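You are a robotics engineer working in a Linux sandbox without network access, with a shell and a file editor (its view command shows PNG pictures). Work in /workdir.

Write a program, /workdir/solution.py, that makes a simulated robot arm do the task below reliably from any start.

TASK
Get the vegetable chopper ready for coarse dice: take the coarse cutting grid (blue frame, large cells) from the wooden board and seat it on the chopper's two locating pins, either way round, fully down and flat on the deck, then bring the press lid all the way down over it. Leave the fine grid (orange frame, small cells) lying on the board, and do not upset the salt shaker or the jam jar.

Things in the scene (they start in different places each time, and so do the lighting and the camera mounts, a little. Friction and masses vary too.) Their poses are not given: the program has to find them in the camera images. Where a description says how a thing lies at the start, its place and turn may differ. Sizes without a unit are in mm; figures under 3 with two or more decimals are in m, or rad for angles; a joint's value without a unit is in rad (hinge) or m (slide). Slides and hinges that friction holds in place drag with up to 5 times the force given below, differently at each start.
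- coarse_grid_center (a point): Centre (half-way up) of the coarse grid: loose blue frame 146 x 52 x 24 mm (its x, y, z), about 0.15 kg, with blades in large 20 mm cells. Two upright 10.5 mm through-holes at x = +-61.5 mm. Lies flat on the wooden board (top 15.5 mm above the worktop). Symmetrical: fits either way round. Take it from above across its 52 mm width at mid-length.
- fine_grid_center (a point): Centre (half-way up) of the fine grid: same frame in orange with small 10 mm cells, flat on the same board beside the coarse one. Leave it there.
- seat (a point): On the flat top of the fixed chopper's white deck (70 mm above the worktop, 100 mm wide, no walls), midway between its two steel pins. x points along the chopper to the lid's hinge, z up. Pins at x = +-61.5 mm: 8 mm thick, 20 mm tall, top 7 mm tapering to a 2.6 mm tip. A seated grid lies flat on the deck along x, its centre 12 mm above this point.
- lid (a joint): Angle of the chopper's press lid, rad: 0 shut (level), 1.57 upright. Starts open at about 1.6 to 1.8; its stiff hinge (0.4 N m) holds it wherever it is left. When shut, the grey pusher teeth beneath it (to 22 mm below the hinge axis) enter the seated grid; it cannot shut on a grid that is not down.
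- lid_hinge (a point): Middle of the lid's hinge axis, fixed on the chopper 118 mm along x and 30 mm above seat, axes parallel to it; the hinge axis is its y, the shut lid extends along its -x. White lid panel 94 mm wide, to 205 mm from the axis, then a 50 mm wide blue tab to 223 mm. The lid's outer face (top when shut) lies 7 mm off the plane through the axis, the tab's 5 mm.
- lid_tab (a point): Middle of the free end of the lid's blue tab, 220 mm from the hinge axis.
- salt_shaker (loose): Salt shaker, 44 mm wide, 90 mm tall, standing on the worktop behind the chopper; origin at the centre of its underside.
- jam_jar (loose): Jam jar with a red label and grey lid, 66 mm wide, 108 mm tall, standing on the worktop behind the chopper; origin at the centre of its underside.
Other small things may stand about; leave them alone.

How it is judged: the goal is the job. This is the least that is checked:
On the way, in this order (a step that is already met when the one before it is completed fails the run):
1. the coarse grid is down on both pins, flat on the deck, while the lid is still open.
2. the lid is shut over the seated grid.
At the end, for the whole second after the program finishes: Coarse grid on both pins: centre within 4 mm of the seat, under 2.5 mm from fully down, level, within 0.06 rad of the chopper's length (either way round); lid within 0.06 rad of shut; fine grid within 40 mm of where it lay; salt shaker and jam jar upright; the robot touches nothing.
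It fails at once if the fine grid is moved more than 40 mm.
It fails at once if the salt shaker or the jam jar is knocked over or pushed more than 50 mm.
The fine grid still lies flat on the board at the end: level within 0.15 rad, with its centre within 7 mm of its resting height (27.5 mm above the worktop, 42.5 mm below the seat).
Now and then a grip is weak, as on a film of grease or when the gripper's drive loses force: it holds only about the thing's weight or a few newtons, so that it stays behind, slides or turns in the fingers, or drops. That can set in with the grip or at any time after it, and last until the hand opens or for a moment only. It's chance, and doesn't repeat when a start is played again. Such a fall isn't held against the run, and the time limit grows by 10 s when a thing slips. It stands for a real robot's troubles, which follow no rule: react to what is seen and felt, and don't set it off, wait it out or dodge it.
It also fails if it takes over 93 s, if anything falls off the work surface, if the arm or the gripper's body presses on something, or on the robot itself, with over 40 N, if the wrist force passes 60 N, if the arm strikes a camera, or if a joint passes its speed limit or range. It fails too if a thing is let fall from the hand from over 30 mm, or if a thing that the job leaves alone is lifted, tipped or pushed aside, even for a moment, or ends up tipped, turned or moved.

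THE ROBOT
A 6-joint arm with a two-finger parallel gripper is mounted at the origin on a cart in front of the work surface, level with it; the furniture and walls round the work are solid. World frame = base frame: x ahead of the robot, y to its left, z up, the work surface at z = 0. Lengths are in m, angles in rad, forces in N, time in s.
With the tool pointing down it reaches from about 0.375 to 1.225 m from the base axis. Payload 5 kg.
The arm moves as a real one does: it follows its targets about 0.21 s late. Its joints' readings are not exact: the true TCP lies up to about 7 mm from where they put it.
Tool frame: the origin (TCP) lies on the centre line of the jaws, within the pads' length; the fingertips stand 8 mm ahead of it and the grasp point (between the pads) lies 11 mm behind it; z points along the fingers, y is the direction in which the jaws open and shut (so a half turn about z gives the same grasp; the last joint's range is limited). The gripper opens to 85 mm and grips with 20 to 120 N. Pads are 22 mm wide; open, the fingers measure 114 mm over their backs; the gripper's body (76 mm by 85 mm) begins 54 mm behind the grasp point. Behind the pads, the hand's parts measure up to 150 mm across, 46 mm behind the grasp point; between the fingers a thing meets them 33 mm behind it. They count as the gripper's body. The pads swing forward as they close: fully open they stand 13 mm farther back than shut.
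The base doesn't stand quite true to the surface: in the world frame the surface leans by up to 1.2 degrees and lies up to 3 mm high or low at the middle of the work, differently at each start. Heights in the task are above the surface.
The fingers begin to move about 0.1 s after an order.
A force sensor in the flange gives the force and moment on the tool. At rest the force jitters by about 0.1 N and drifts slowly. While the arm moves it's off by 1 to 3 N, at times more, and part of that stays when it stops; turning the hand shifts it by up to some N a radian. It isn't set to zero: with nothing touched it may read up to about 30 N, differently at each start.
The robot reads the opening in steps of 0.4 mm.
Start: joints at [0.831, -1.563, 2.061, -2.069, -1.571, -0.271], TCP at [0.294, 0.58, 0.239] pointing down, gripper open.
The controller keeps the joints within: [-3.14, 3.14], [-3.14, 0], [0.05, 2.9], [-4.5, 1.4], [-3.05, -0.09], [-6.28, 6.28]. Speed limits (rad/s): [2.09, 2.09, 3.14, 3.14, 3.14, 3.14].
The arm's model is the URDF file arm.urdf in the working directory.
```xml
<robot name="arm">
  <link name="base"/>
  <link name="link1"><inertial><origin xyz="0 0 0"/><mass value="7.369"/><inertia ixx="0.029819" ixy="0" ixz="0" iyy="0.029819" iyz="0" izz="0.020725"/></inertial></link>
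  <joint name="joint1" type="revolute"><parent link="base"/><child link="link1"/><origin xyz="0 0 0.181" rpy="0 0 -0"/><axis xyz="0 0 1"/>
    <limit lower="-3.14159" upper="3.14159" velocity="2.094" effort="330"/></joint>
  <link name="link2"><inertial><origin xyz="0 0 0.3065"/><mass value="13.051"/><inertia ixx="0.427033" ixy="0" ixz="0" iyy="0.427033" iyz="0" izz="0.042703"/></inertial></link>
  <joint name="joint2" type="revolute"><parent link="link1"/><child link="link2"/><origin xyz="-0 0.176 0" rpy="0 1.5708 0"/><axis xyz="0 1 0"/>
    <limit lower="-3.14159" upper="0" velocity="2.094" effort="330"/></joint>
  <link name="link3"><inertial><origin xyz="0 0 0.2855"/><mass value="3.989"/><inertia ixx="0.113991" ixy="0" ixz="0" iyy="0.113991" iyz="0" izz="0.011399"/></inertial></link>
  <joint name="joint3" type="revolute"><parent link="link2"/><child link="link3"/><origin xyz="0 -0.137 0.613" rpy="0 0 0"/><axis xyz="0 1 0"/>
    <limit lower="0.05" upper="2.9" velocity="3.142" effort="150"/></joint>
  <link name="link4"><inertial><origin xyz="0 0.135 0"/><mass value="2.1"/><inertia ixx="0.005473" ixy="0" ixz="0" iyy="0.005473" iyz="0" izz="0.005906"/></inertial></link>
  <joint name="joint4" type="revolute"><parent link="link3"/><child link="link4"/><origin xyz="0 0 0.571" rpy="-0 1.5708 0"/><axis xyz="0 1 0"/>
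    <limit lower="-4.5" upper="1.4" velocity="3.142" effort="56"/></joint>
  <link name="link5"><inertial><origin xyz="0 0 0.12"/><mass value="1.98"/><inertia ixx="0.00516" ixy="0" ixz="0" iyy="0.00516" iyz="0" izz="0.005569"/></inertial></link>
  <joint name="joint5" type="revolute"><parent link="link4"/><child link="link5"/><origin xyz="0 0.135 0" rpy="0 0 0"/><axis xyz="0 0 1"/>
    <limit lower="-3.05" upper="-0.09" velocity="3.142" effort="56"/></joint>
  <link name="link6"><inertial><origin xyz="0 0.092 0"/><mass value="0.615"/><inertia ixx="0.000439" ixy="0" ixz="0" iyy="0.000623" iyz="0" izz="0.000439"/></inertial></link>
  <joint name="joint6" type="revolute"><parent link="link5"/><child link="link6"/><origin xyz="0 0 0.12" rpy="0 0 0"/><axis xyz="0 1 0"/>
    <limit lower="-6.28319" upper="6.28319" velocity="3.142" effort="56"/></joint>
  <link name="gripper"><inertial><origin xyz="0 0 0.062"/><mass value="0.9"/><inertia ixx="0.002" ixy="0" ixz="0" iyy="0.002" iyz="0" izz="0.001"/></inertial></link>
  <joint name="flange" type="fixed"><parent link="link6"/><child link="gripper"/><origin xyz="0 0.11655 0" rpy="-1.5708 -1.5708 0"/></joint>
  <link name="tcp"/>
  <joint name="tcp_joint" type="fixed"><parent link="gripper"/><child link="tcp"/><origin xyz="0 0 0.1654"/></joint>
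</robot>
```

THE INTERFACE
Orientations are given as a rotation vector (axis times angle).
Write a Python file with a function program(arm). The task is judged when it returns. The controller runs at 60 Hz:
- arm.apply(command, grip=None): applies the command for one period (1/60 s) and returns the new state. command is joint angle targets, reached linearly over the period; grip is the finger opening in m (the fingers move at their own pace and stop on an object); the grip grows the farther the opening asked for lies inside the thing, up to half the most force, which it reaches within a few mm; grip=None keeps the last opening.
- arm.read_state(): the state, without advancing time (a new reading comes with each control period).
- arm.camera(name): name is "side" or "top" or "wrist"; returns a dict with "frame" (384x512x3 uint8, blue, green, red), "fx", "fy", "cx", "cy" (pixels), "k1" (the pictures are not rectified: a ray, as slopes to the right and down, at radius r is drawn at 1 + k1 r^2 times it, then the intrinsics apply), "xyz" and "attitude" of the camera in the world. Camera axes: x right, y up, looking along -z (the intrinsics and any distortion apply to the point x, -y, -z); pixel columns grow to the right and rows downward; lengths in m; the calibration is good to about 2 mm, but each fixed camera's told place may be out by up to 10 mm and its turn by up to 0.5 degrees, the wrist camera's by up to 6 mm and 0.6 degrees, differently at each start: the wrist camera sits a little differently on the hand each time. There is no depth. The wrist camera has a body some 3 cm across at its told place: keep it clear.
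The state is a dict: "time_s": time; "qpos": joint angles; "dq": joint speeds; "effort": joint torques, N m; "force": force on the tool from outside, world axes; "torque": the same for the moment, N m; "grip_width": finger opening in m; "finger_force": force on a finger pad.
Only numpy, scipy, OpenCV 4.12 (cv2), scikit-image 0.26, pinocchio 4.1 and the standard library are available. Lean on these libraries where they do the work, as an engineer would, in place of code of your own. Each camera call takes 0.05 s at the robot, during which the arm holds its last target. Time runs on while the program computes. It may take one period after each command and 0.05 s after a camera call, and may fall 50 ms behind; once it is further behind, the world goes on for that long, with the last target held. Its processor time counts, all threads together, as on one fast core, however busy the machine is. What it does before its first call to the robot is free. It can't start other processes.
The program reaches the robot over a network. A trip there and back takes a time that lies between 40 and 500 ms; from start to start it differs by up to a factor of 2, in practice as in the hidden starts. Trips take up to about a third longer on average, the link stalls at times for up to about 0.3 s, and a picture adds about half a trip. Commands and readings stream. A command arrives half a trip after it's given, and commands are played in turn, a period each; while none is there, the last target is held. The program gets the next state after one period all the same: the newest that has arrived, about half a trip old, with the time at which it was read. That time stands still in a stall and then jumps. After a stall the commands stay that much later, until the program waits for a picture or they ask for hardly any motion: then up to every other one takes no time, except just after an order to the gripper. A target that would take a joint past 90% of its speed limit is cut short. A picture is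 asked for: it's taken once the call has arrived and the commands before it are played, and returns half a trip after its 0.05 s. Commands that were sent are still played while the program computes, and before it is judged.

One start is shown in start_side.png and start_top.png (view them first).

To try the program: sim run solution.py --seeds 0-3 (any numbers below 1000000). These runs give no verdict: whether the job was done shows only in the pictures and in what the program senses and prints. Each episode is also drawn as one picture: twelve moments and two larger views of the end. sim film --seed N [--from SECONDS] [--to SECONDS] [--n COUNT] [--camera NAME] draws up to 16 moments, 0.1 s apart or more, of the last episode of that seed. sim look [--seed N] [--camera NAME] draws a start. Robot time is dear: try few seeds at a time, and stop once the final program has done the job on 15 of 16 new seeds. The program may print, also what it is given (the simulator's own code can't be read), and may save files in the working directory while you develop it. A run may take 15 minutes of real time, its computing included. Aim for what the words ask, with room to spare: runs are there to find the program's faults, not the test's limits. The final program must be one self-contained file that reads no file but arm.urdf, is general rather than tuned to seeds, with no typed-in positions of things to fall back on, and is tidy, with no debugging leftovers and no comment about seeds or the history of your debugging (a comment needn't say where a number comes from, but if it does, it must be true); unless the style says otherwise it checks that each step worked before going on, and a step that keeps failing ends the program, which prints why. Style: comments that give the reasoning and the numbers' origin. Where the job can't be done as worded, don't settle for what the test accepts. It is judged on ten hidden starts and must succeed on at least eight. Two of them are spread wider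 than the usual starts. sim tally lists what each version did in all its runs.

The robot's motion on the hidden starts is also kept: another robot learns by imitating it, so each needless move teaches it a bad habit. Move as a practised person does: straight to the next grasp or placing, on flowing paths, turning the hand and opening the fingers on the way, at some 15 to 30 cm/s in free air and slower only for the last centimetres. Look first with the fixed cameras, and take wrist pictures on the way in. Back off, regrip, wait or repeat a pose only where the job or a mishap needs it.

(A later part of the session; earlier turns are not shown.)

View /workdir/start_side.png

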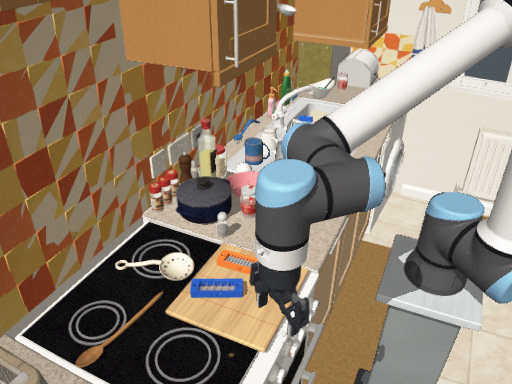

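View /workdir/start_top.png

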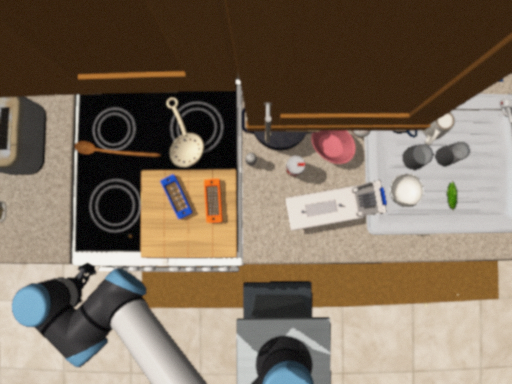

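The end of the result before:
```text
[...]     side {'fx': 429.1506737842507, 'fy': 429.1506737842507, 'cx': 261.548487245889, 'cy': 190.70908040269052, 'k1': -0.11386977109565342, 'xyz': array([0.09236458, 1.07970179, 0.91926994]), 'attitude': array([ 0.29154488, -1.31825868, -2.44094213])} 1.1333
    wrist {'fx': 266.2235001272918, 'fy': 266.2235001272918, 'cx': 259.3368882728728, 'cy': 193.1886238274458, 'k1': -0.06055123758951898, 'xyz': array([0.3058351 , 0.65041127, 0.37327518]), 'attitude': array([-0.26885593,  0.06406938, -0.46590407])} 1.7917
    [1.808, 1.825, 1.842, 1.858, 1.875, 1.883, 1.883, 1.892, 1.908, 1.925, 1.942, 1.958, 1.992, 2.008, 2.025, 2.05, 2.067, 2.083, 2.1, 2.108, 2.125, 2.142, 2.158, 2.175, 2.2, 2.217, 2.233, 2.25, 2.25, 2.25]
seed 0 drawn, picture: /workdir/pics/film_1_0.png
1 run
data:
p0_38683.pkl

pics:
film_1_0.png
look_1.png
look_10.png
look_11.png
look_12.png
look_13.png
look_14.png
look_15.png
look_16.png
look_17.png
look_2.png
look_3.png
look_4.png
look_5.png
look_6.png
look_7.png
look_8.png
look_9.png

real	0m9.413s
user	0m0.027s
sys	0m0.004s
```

```bash
cd /workdir; cat > dev/lib.py <<'E'
import numpy as np, pinocchio as pin, cv2, pickle
from scipy.spatial.transform import Rotation as Rot
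M=pin.buildModelFromUrdf('/workdir/arm.urdf'); D=M.createData(); F=M.getFrameId('tcp')
def fk(q):
    pin.framesForwardKinematics(M,D,np.asarray(q)); return D.oMf[F].homogeneous.copy()
def camT(c):
    T=np.eye(4); T[:3,:3]=Rot.from_rotvec(c['attitude']).as_matrix()@np.diag([1,-1,-1]); T[:3,3]=c['xyz']; return T
def K(c): return np.array([[c['fx'],0,c['cx']],[0,c['fy'],c['cy']],[0,0,1]])
def ray(c,uv):
    p=cv2.undistortPoints(np.array([[uv]],float),K(c),np.array([c['k1'],0,0,0]))[0,0]
    return camT(c)[:3,:3]@np.r_[p,1]
def onz(c,uv,z):
    r=ray(c,uv); return c['xyz']+r*(z-c['xyz'][2])/r[2]
def tri(obs):
    A=np.zeros((3,3));b=np.zeros(3)
    for c,uv in obs:
        r=ray(c,uv); r/=np.linalg.norm(r); P=np.eye(3)-np.outer(r,r); A+=P;b+=P@c['xyz']
    return np.linalg.solve(A,b)
np.set_printoptions(precision=4,suppress=True,linewidth=160)
E
cd dev; python3 -c "
from lib import *
import glob
d=pickle.load(open(glob.glob('../data/p0*')[0],'rb'))
T=fk(d['s']['qpos']);print(T);print(np.linalg.inv(T)@camT(d['wrist']))
cv2.imwrite('/tmp/a.png',cv2.resize(d['top']['frame'][60:290,120:440],None,fx=4,fy=4,interpolation=cv2.INTER_CUBIC))
cv2.imwrite('/tmp/b.png',cv2.resize(d['side']['frame'][0:200,60:380],None,fx=4,fy=4,interpolation=cv2.INTER_CUBIC))
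"; cd ..; for s in 1 2 3; do sim look --seed $s --camera wrist; done;python3 -c "
import cv2,numpy as np
im=[cv2.resize(cv2.imread(f'pics/look_{i}.png')[200:,130:],None,fx=2,fy=2) for i in (9,18,19,20)]
cv2.imwrite('/tmp/c.png',np.vstack([np.hstack(im[:2]),np.hstack(im[2:])]))"
```

View /tmp/a.png

View /tmp/b.png

View /tmp/c.png

```text
[[ 0.4518  0.8921  0.      0.2937]
 [ 0.8921 -0.4518  0.      0.5799]
 [ 0.      0.     -1.      0.2393]
 [ 0.      0.      0.      1.    ]]
[[-0.0001 -0.9627 -0.2705  0.0684]
 [ 1.     -0.0001  0.0001 -0.021 ]
 [-0.0001 -0.2705  0.9627 -0.134 ]
 [ 0.      0.      0.      1.    ]]
picture: /workdir/pics/look_18.png
picture: /workdir/pics/look_19.png
picture: /workdir/pics/look_20.png
```

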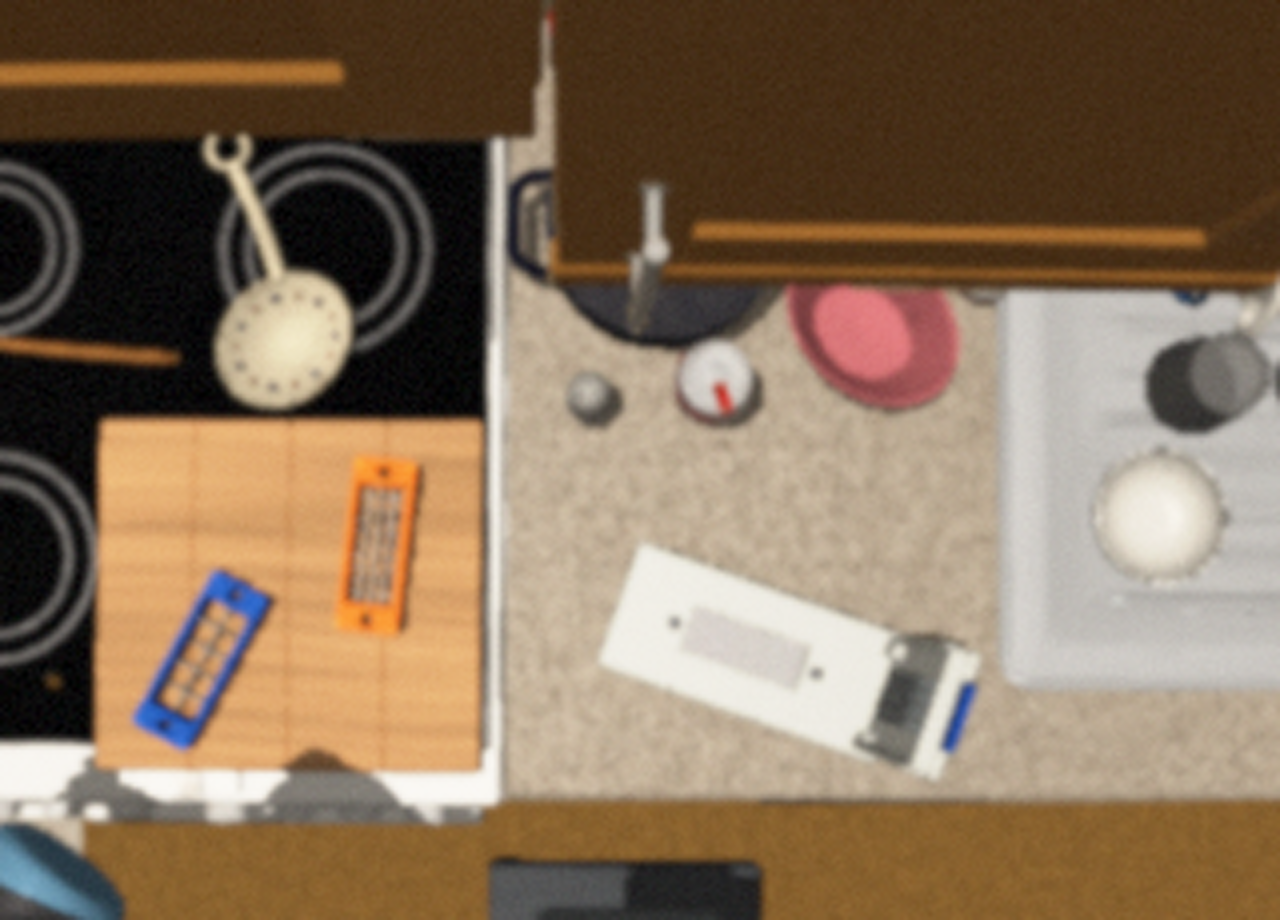

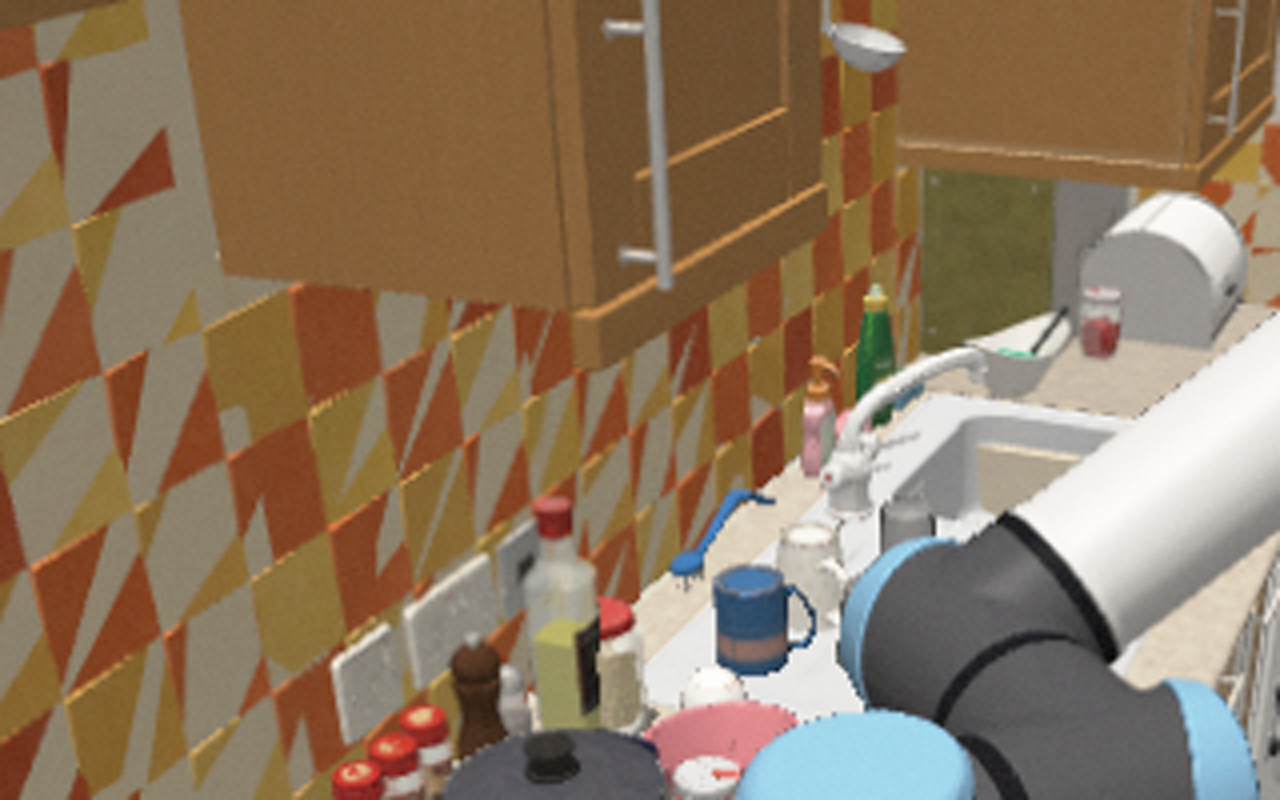

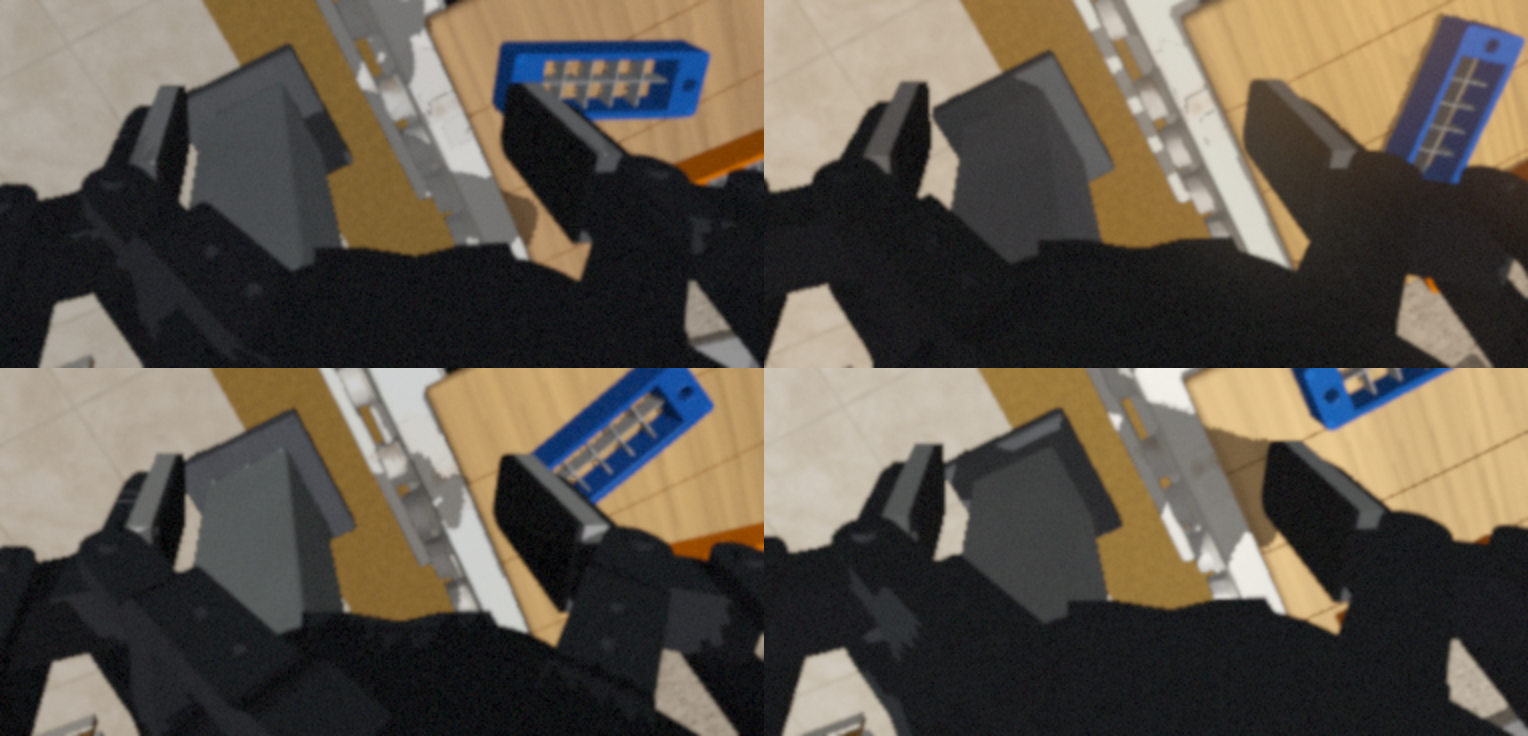

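```bash
cd /workdir/dev; python3 -c "
from lib import *
import glob
d=pickle.load(open(glob.glob('../data/p0*')[0],'rb'))
t,s=d['top'],d['side']
a=lambda x,y:(120+x/4-.375,60+y/4-.375); b=lambda x,y:(60+x/4-.375,y/4-.375)
print('cupboard corner',tri([(t,a(552,275)),(s,b(600,318))]))
print('handle bottom',tri([(t,a(655,190)),(s,b(665,288))]),tri([(t,a(640,330)),(s,b(665,288))]))
print('pins',onz(t,a(675,622),.08),onz(t,a(816,673),.08))
print('corners',onz(t,a(643,545),.07),onz(t,a(598,660),.07))
print('grid',onz(t,a(237,593),.04),onz(t,a(164,725),.04))
print('tab',onz(t,a(960,717),.315))
print('board',onz(t,a(100,420),.015),onz(t,a(482,770),.015))
print('counter edge',onz(t,a(700,800),0), 'jar',onz(t,a(715,378),.108),onz(t,a(590,395),.08))
"
```

```text
cupboard corner [0.6877 0.0877 0.5409]
handle bottom [0.7068 0.0182 0.5445] [0.6579 0.0405 0.5508]
pins [ 0.494 -0.004  0.08 ] [ 0.4524 -0.1186  0.08  ]
corners [0.557  0.0215 0.07  ] [0.4629 0.0585 0.07  ]
grid [0.5178 0.3614 0.04  ] [0.4068 0.4227 0.04  ]
tab [ 0.4309 -0.1851  0.315 ]
board [0.667 0.487 0.015] [0.368  0.1563 0.015 ]
counter edge [ 0.341  -0.0295  0.    ] jar [ 0.6897 -0.0352  0.108 ] [0.6794 0.0649 0.08  ]
```

```bash
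cd /workdir; cat dev/lib.py > dev/p1.py; cat >> dev/p1.py <<'E'
def ik(T,q):
    q=q.copy()
    for i in range(20):
        J=pin.computeFrameJacobian(M,D,q,F,pin.LOCAL)
        e=pin.log6(pin.SE3(np.linalg.inv(fk(q))@T)).vector
        if np.linalg.norm(e)<1e-6: break
        q+=np.linalg.solve(J,e)
    return q
def down(p,yaw,pitch=0):
    T=np.eye(4);T[:3,:3]=Rot.from_euler('ZXY',[yaw,np.pi,pitch]).as_matrix();T[:3,3]=p;return T
def program(arm):
    S={'q':arm.read_state()['qpos']}; log=[]; pics={}
    def step(q,g=None,tag=''):
        s=arm.apply(q,g); S['q']=q; log.append((tag,q,s)); return s
    def go(T,tag='',g=None,v=.2):
        A=fk(S['q']); w=Rot.from_matrix(A[:3,:3].T@T[:3,:3]).as_rotvec()
        n=int(60*max(.6,np.linalg.norm(T[:3,3]-A[:3,3])/v,np.linalg.norm(w)/.9))
        for i in range(1,n+1):
            u=i/n;u=u*u*(3-2*u);B=A.copy();B[:3,3]+=u*(T[:3,3]-A[:3,3]);B[:3,:3]=A[:3,:3]@pin.exp3(w*u)
            step(ik(B,S['q']),g,tag)
    def wait(t,g=None,tag='wait'):
        for i in range(int(t*60)): s=step(S['q'],g,tag)
        return s
    def pic(n,cam='wrist'):
        c=arm.camera(cam);c['s']=arm.read_state();c['q']=S['q'];pics[n]=c;return c
    seat=np.array([.473,-.061,.07]);a=-1.919;X=np.array([np.cos(a),np.sin(a),0]);Y=np.array([-X[1],X[0],0]);Z=np.array([0,0,1.]);ya=a+np.pi
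    go(down(seat-.05*X+.2*Z,ya,.4));wait(.5);pic('c0')
    go(down(seat-.12*X+.2*Z,ya,-.6));wait(.5);pic('c1')
    go(down(seat+.02*X+.12*Z,ya));wait(.5);pic('c2')
    go(down(seat-.03*X+.17*Z,ya-np.pi/2));wait(.5);pic('c3');pic('side','side')
    go(down(seat-.098*X+.035*Z,ya),g=0.);f0=wait(1.)['force'];pic('c4')
    T=fk(S['q'])
    for i in range(600):
        T[2,3]-=.005/60;s=step(ik(T,S['q']),None,'touch')
        if s['force'][2]-f0[2]>4:break
    T[2,3]+=.002; wait(.0)
    go(T,'back');wait(.7,tag='back')
    go(down(seat-.098*X+.1*Z,ya),g=.085)
    go(down([.462,.392,.13],2.637));pic('g0');wait(.5);c=pic('g1')
    h=cv2.cvtColor(c['frame'],cv2.COLOR_BGR2HSV);m=cv2.inRange(h,(100,130,50),(125,255,255))
    cs=max(cv2.findContours(m,cv2.RETR_EXTERNAL,cv2.CHAIN_APPROX_SIMPLE)[0],key=cv2.contourArea)[:,0]
    P=np.array([onz(c,p,.036)[:2] for p in cs],np.float32);(cx,cy),(w,h),an=cv2.minAreaRect(P*1000)
    an=np.radians(an+(90 if h>w else 0));an=2.637+(an-2.637+np.pi/2)%np.pi-np.pi/2;print(cx,cy,w,h,an)
    G=np.array([cx/1000,cy/1000,.032])
    go(down(G,an),v=.08);wait(.4);pic('g2');wait(1.5,.040,'close');pic('g3')
    go(down(G+.13*Z,an),'lift');go(down(seat+.09*Z-.03*X,ya),'carry');pic('h0')
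    go(down(seat+.06*Z,ya));pic('h1');wait(.5);pic('h2')
    go(down(seat+.07*Z+.04*Y,ya));pic('h3')
    go(down(seat+.07*Z-.04*Y,ya));pic('h4');pic('top','top')
    pickle.dump((pics,log),open('data/p1.pkl','wb'))
E
time sim run dev/p1.py --seeds 0; cd dev; python3 -c "
from lib import *
p,l=pickle.load(open('../data/p1.pkl','rb'))
im=[]
for k,c in p.items():
    f=c['frame'].copy();cv2.putText(f,k,(5,20),0,.7,(0,0,255),2);im.append(f)
    print(k,(np.linalg.inv(fk(c['s']['qpos']))@camT(c))[:3,3],(np.linalg.inv(fk(c['q']))@camT(c))[:3,3],c['s']['time_s'],c['s']['grip_width'],c['s']['finger_force'])
while len(im)<18: im.append(im[0]*0)
for o,j in (('a',0),('b',9)): cv2.imwrite(f'/tmp/{o}.png',np.vstack([np.hstack(im[i:i+3]) for i in range(j,j+9,3)]))
"
```

View /tmp/a.png

View /tmp/b.png

```text
seed 0: stopped at 21.19 s: the program stopped with an error, or used up its computing time (21.19 s)
  peaks (forces smoothed over 0.04 s; joint_speed as a share of its limit): {'wrist_N': 40.41, 'joint_speed': 0.51}
  printed:
    Traceback (most recent call last):
      File "/workdir/dev/p1.py", line 55, in program
        T[2,3]+=.002; wait(.0)
                      ~~~~^^^^
      File "/workdir/dev/p1.py", line 42, in wait
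        return s
               ^
    UnboundLocalError: cannot access local variable 's' where it is not associated with a value
seed 0 drawn, picture: /workdir/pics/film_2_0.png
1 run

real	0m20.639s
user	0m0.020s
sys	0m0.008s
Traceback (most recent call last):
  File "<string>", line 3, in <module>
    p,l=pickle.load(open('../data/p1.pkl','rb'))
                    ~~~~^^^^^^^^^^^^^^^^^^^^^^^
FileNotFoundError: [Errno 2] No such file or directory: '../data/p1.pkl'
```

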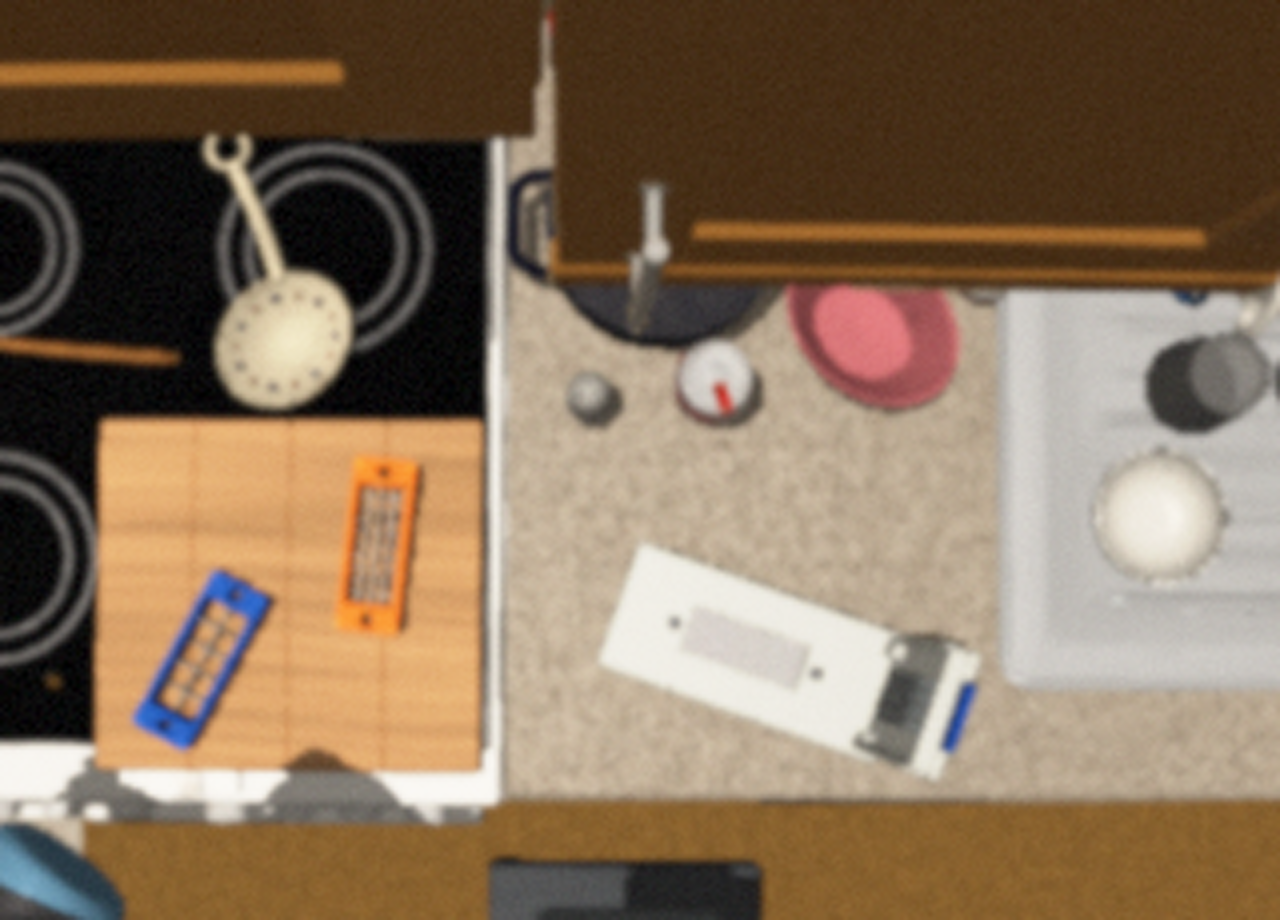

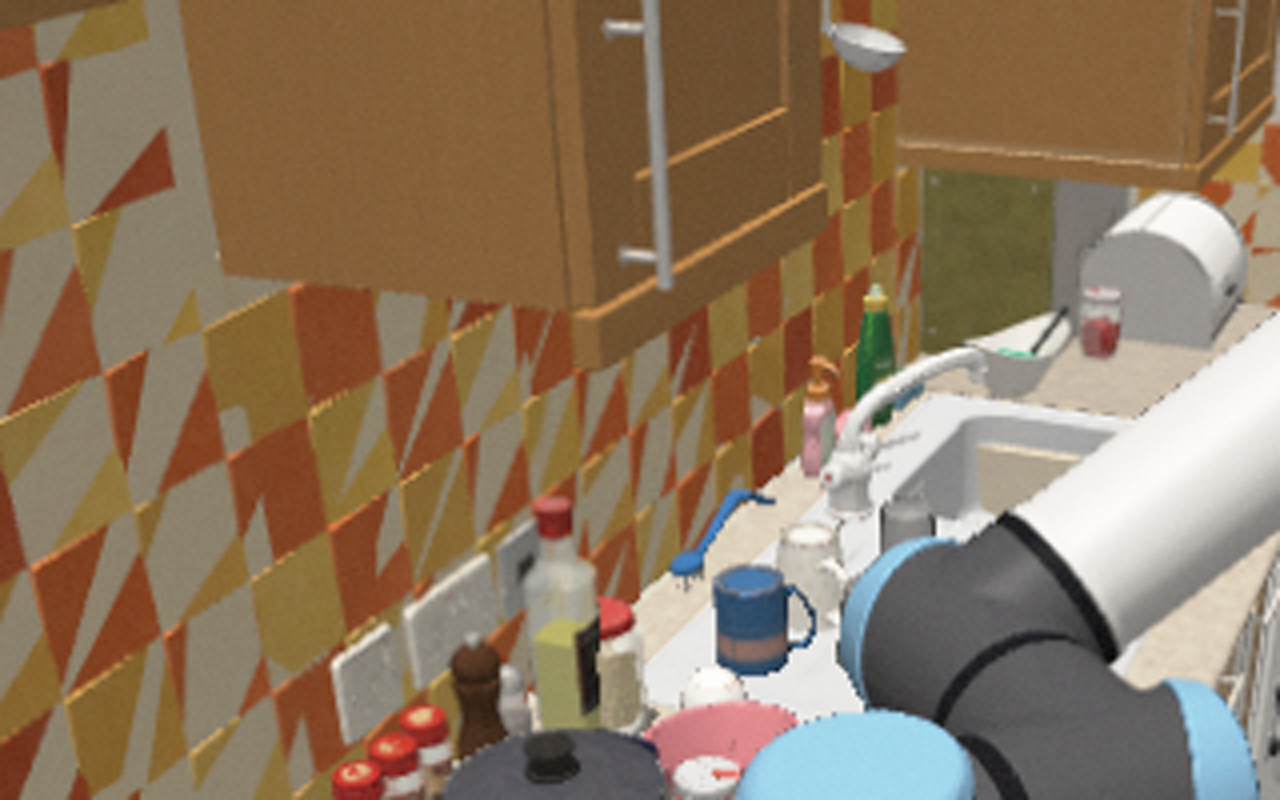

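View /workdir/pics/film_2_0.png

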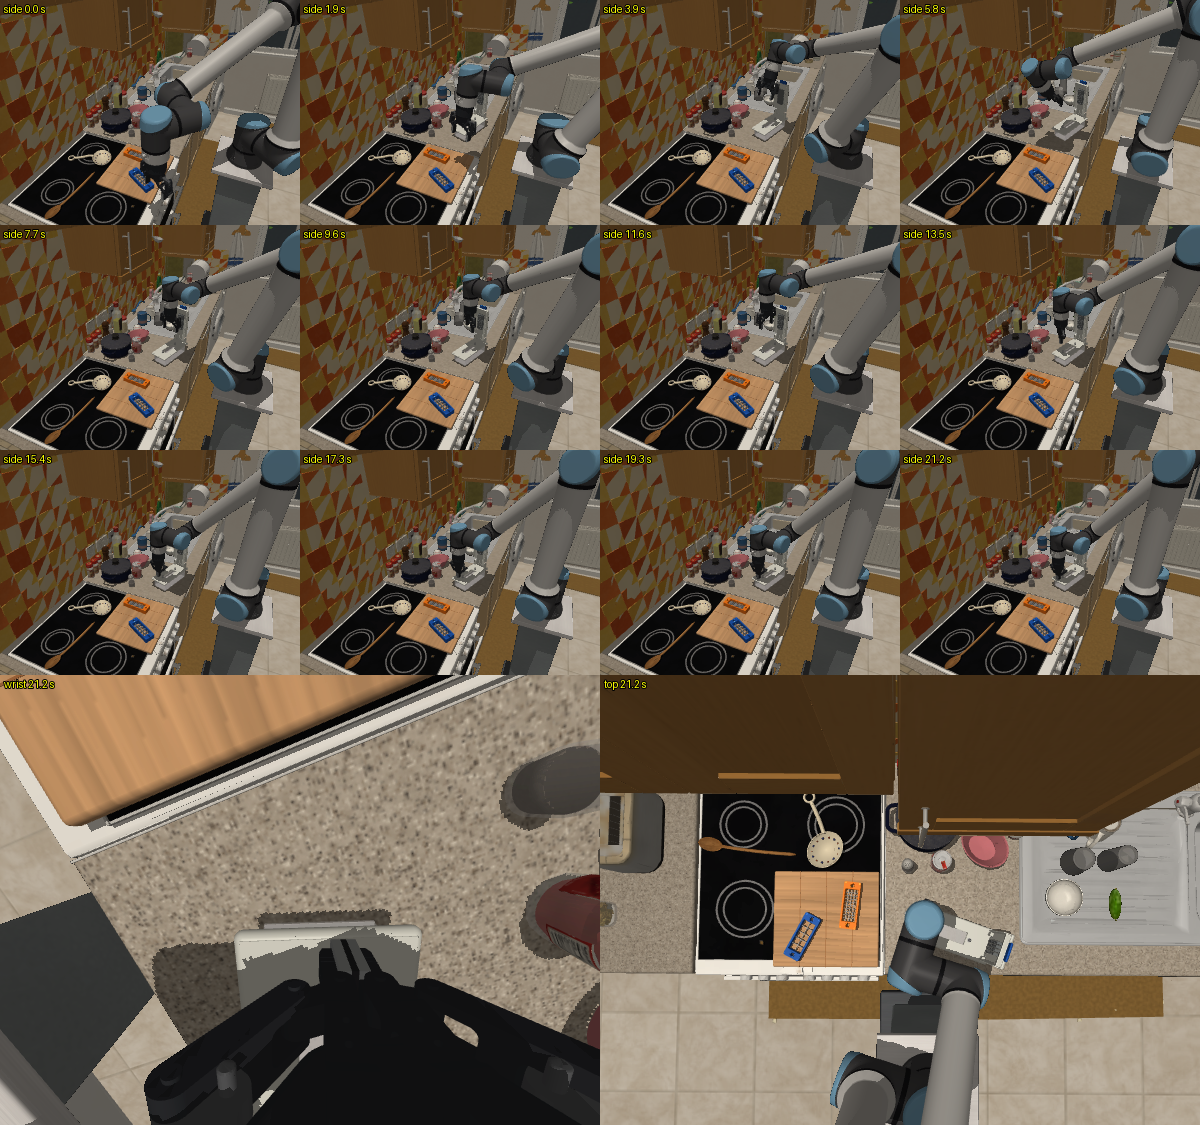

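```bash
cd /workdir; sed -i 's/T\[2,3\]+=.002; wait(.0)/T[2,3]+=.003/; s/T\[2,3\]-=.005\/60/T[2,3]-=.003\/60/; s/seat-.098\*X+.035\*Z/seat-.098*X+.022*Z/' dev/p1.py; sed -i "s/pics\[n\]=c;return c/pics[n]=c;pickle.dump((pics,log),open('data\/p1.pkl','wb'));return c/" dev/p1.py; rm /tmp/a.png /tmp/b.png
time sim run dev/p1.py --seeds 0; cd dev; python3 -c "
from lib import *
p,l=pickle.load(open('../data/p1.pkl','rb'))
im=[]
for k,c in p.items():
    f=c['frame'].copy();cv2.putText(f,k,(5,20),0,.7,(0,0,255),2);im.append(f)
    print(k,(np.linalg.inv(fk(c['s']['qpos']))@camT(c))[:3,3],(np.linalg.inv(fk(c['q']))@camT(c))[:3,3],c['s']['time_s'],c['s']['grip_width'],c['s']['finger_force'])
while len(im)<18: im.append(im[0]*0)
for o,j in (('a',0),('b',9)): cv2.imwrite(f'/tmp/{o}.png',np.vstack([np.hstack(im[i:i+3]) for i in range(j,j+9,3)]))
"
```

View /tmp/a.png

View /tmp/b.png

```text
seed 0: stopped at 20.58 s: the force at the wrist passed 60 N (20.58 s)
  peaks (forces smoothed over 0.04 s; joint_speed as a share of its limit): {'wrist_N': 60.48, 'joint_speed': 0.51}
seed 0 drawn, picture: /workdir/pics/film_3_0.png
1 run
c0 [ 0.0685 -0.0211 -0.1339] [ 0.0685 -0.0211 -0.1339] 4.05 0.08529300000000001 0.0
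c1 [ 0.0681 -0.021  -0.1339] [ 0.0681 -0.021  -0.1339] 6.3333 0.08529300000000001 0.0
c2 [ 0.0689 -0.021  -0.134 ] [ 0.0689 -0.021  -0.134 ] 8.2583 0.08529300000000001 0.0
c3 [ 0.0684 -0.0211 -0.1339] [ 0.0684 -0.0211 -0.1339] 11.1917 0.08529300000000001 0.0
side [-0.747  -0.9124 -0.6793] [-0.747  -0.9124 -0.6793] 11.825 0.08529300000000001 0.0
c4 [ 0.0684 -0.0211 -0.1339] [ 0.0684 -0.021  -0.1339] 15.2 0.0 0.0

real	0m15.265s
user	0m0.019s
sys	0m0.004s
```

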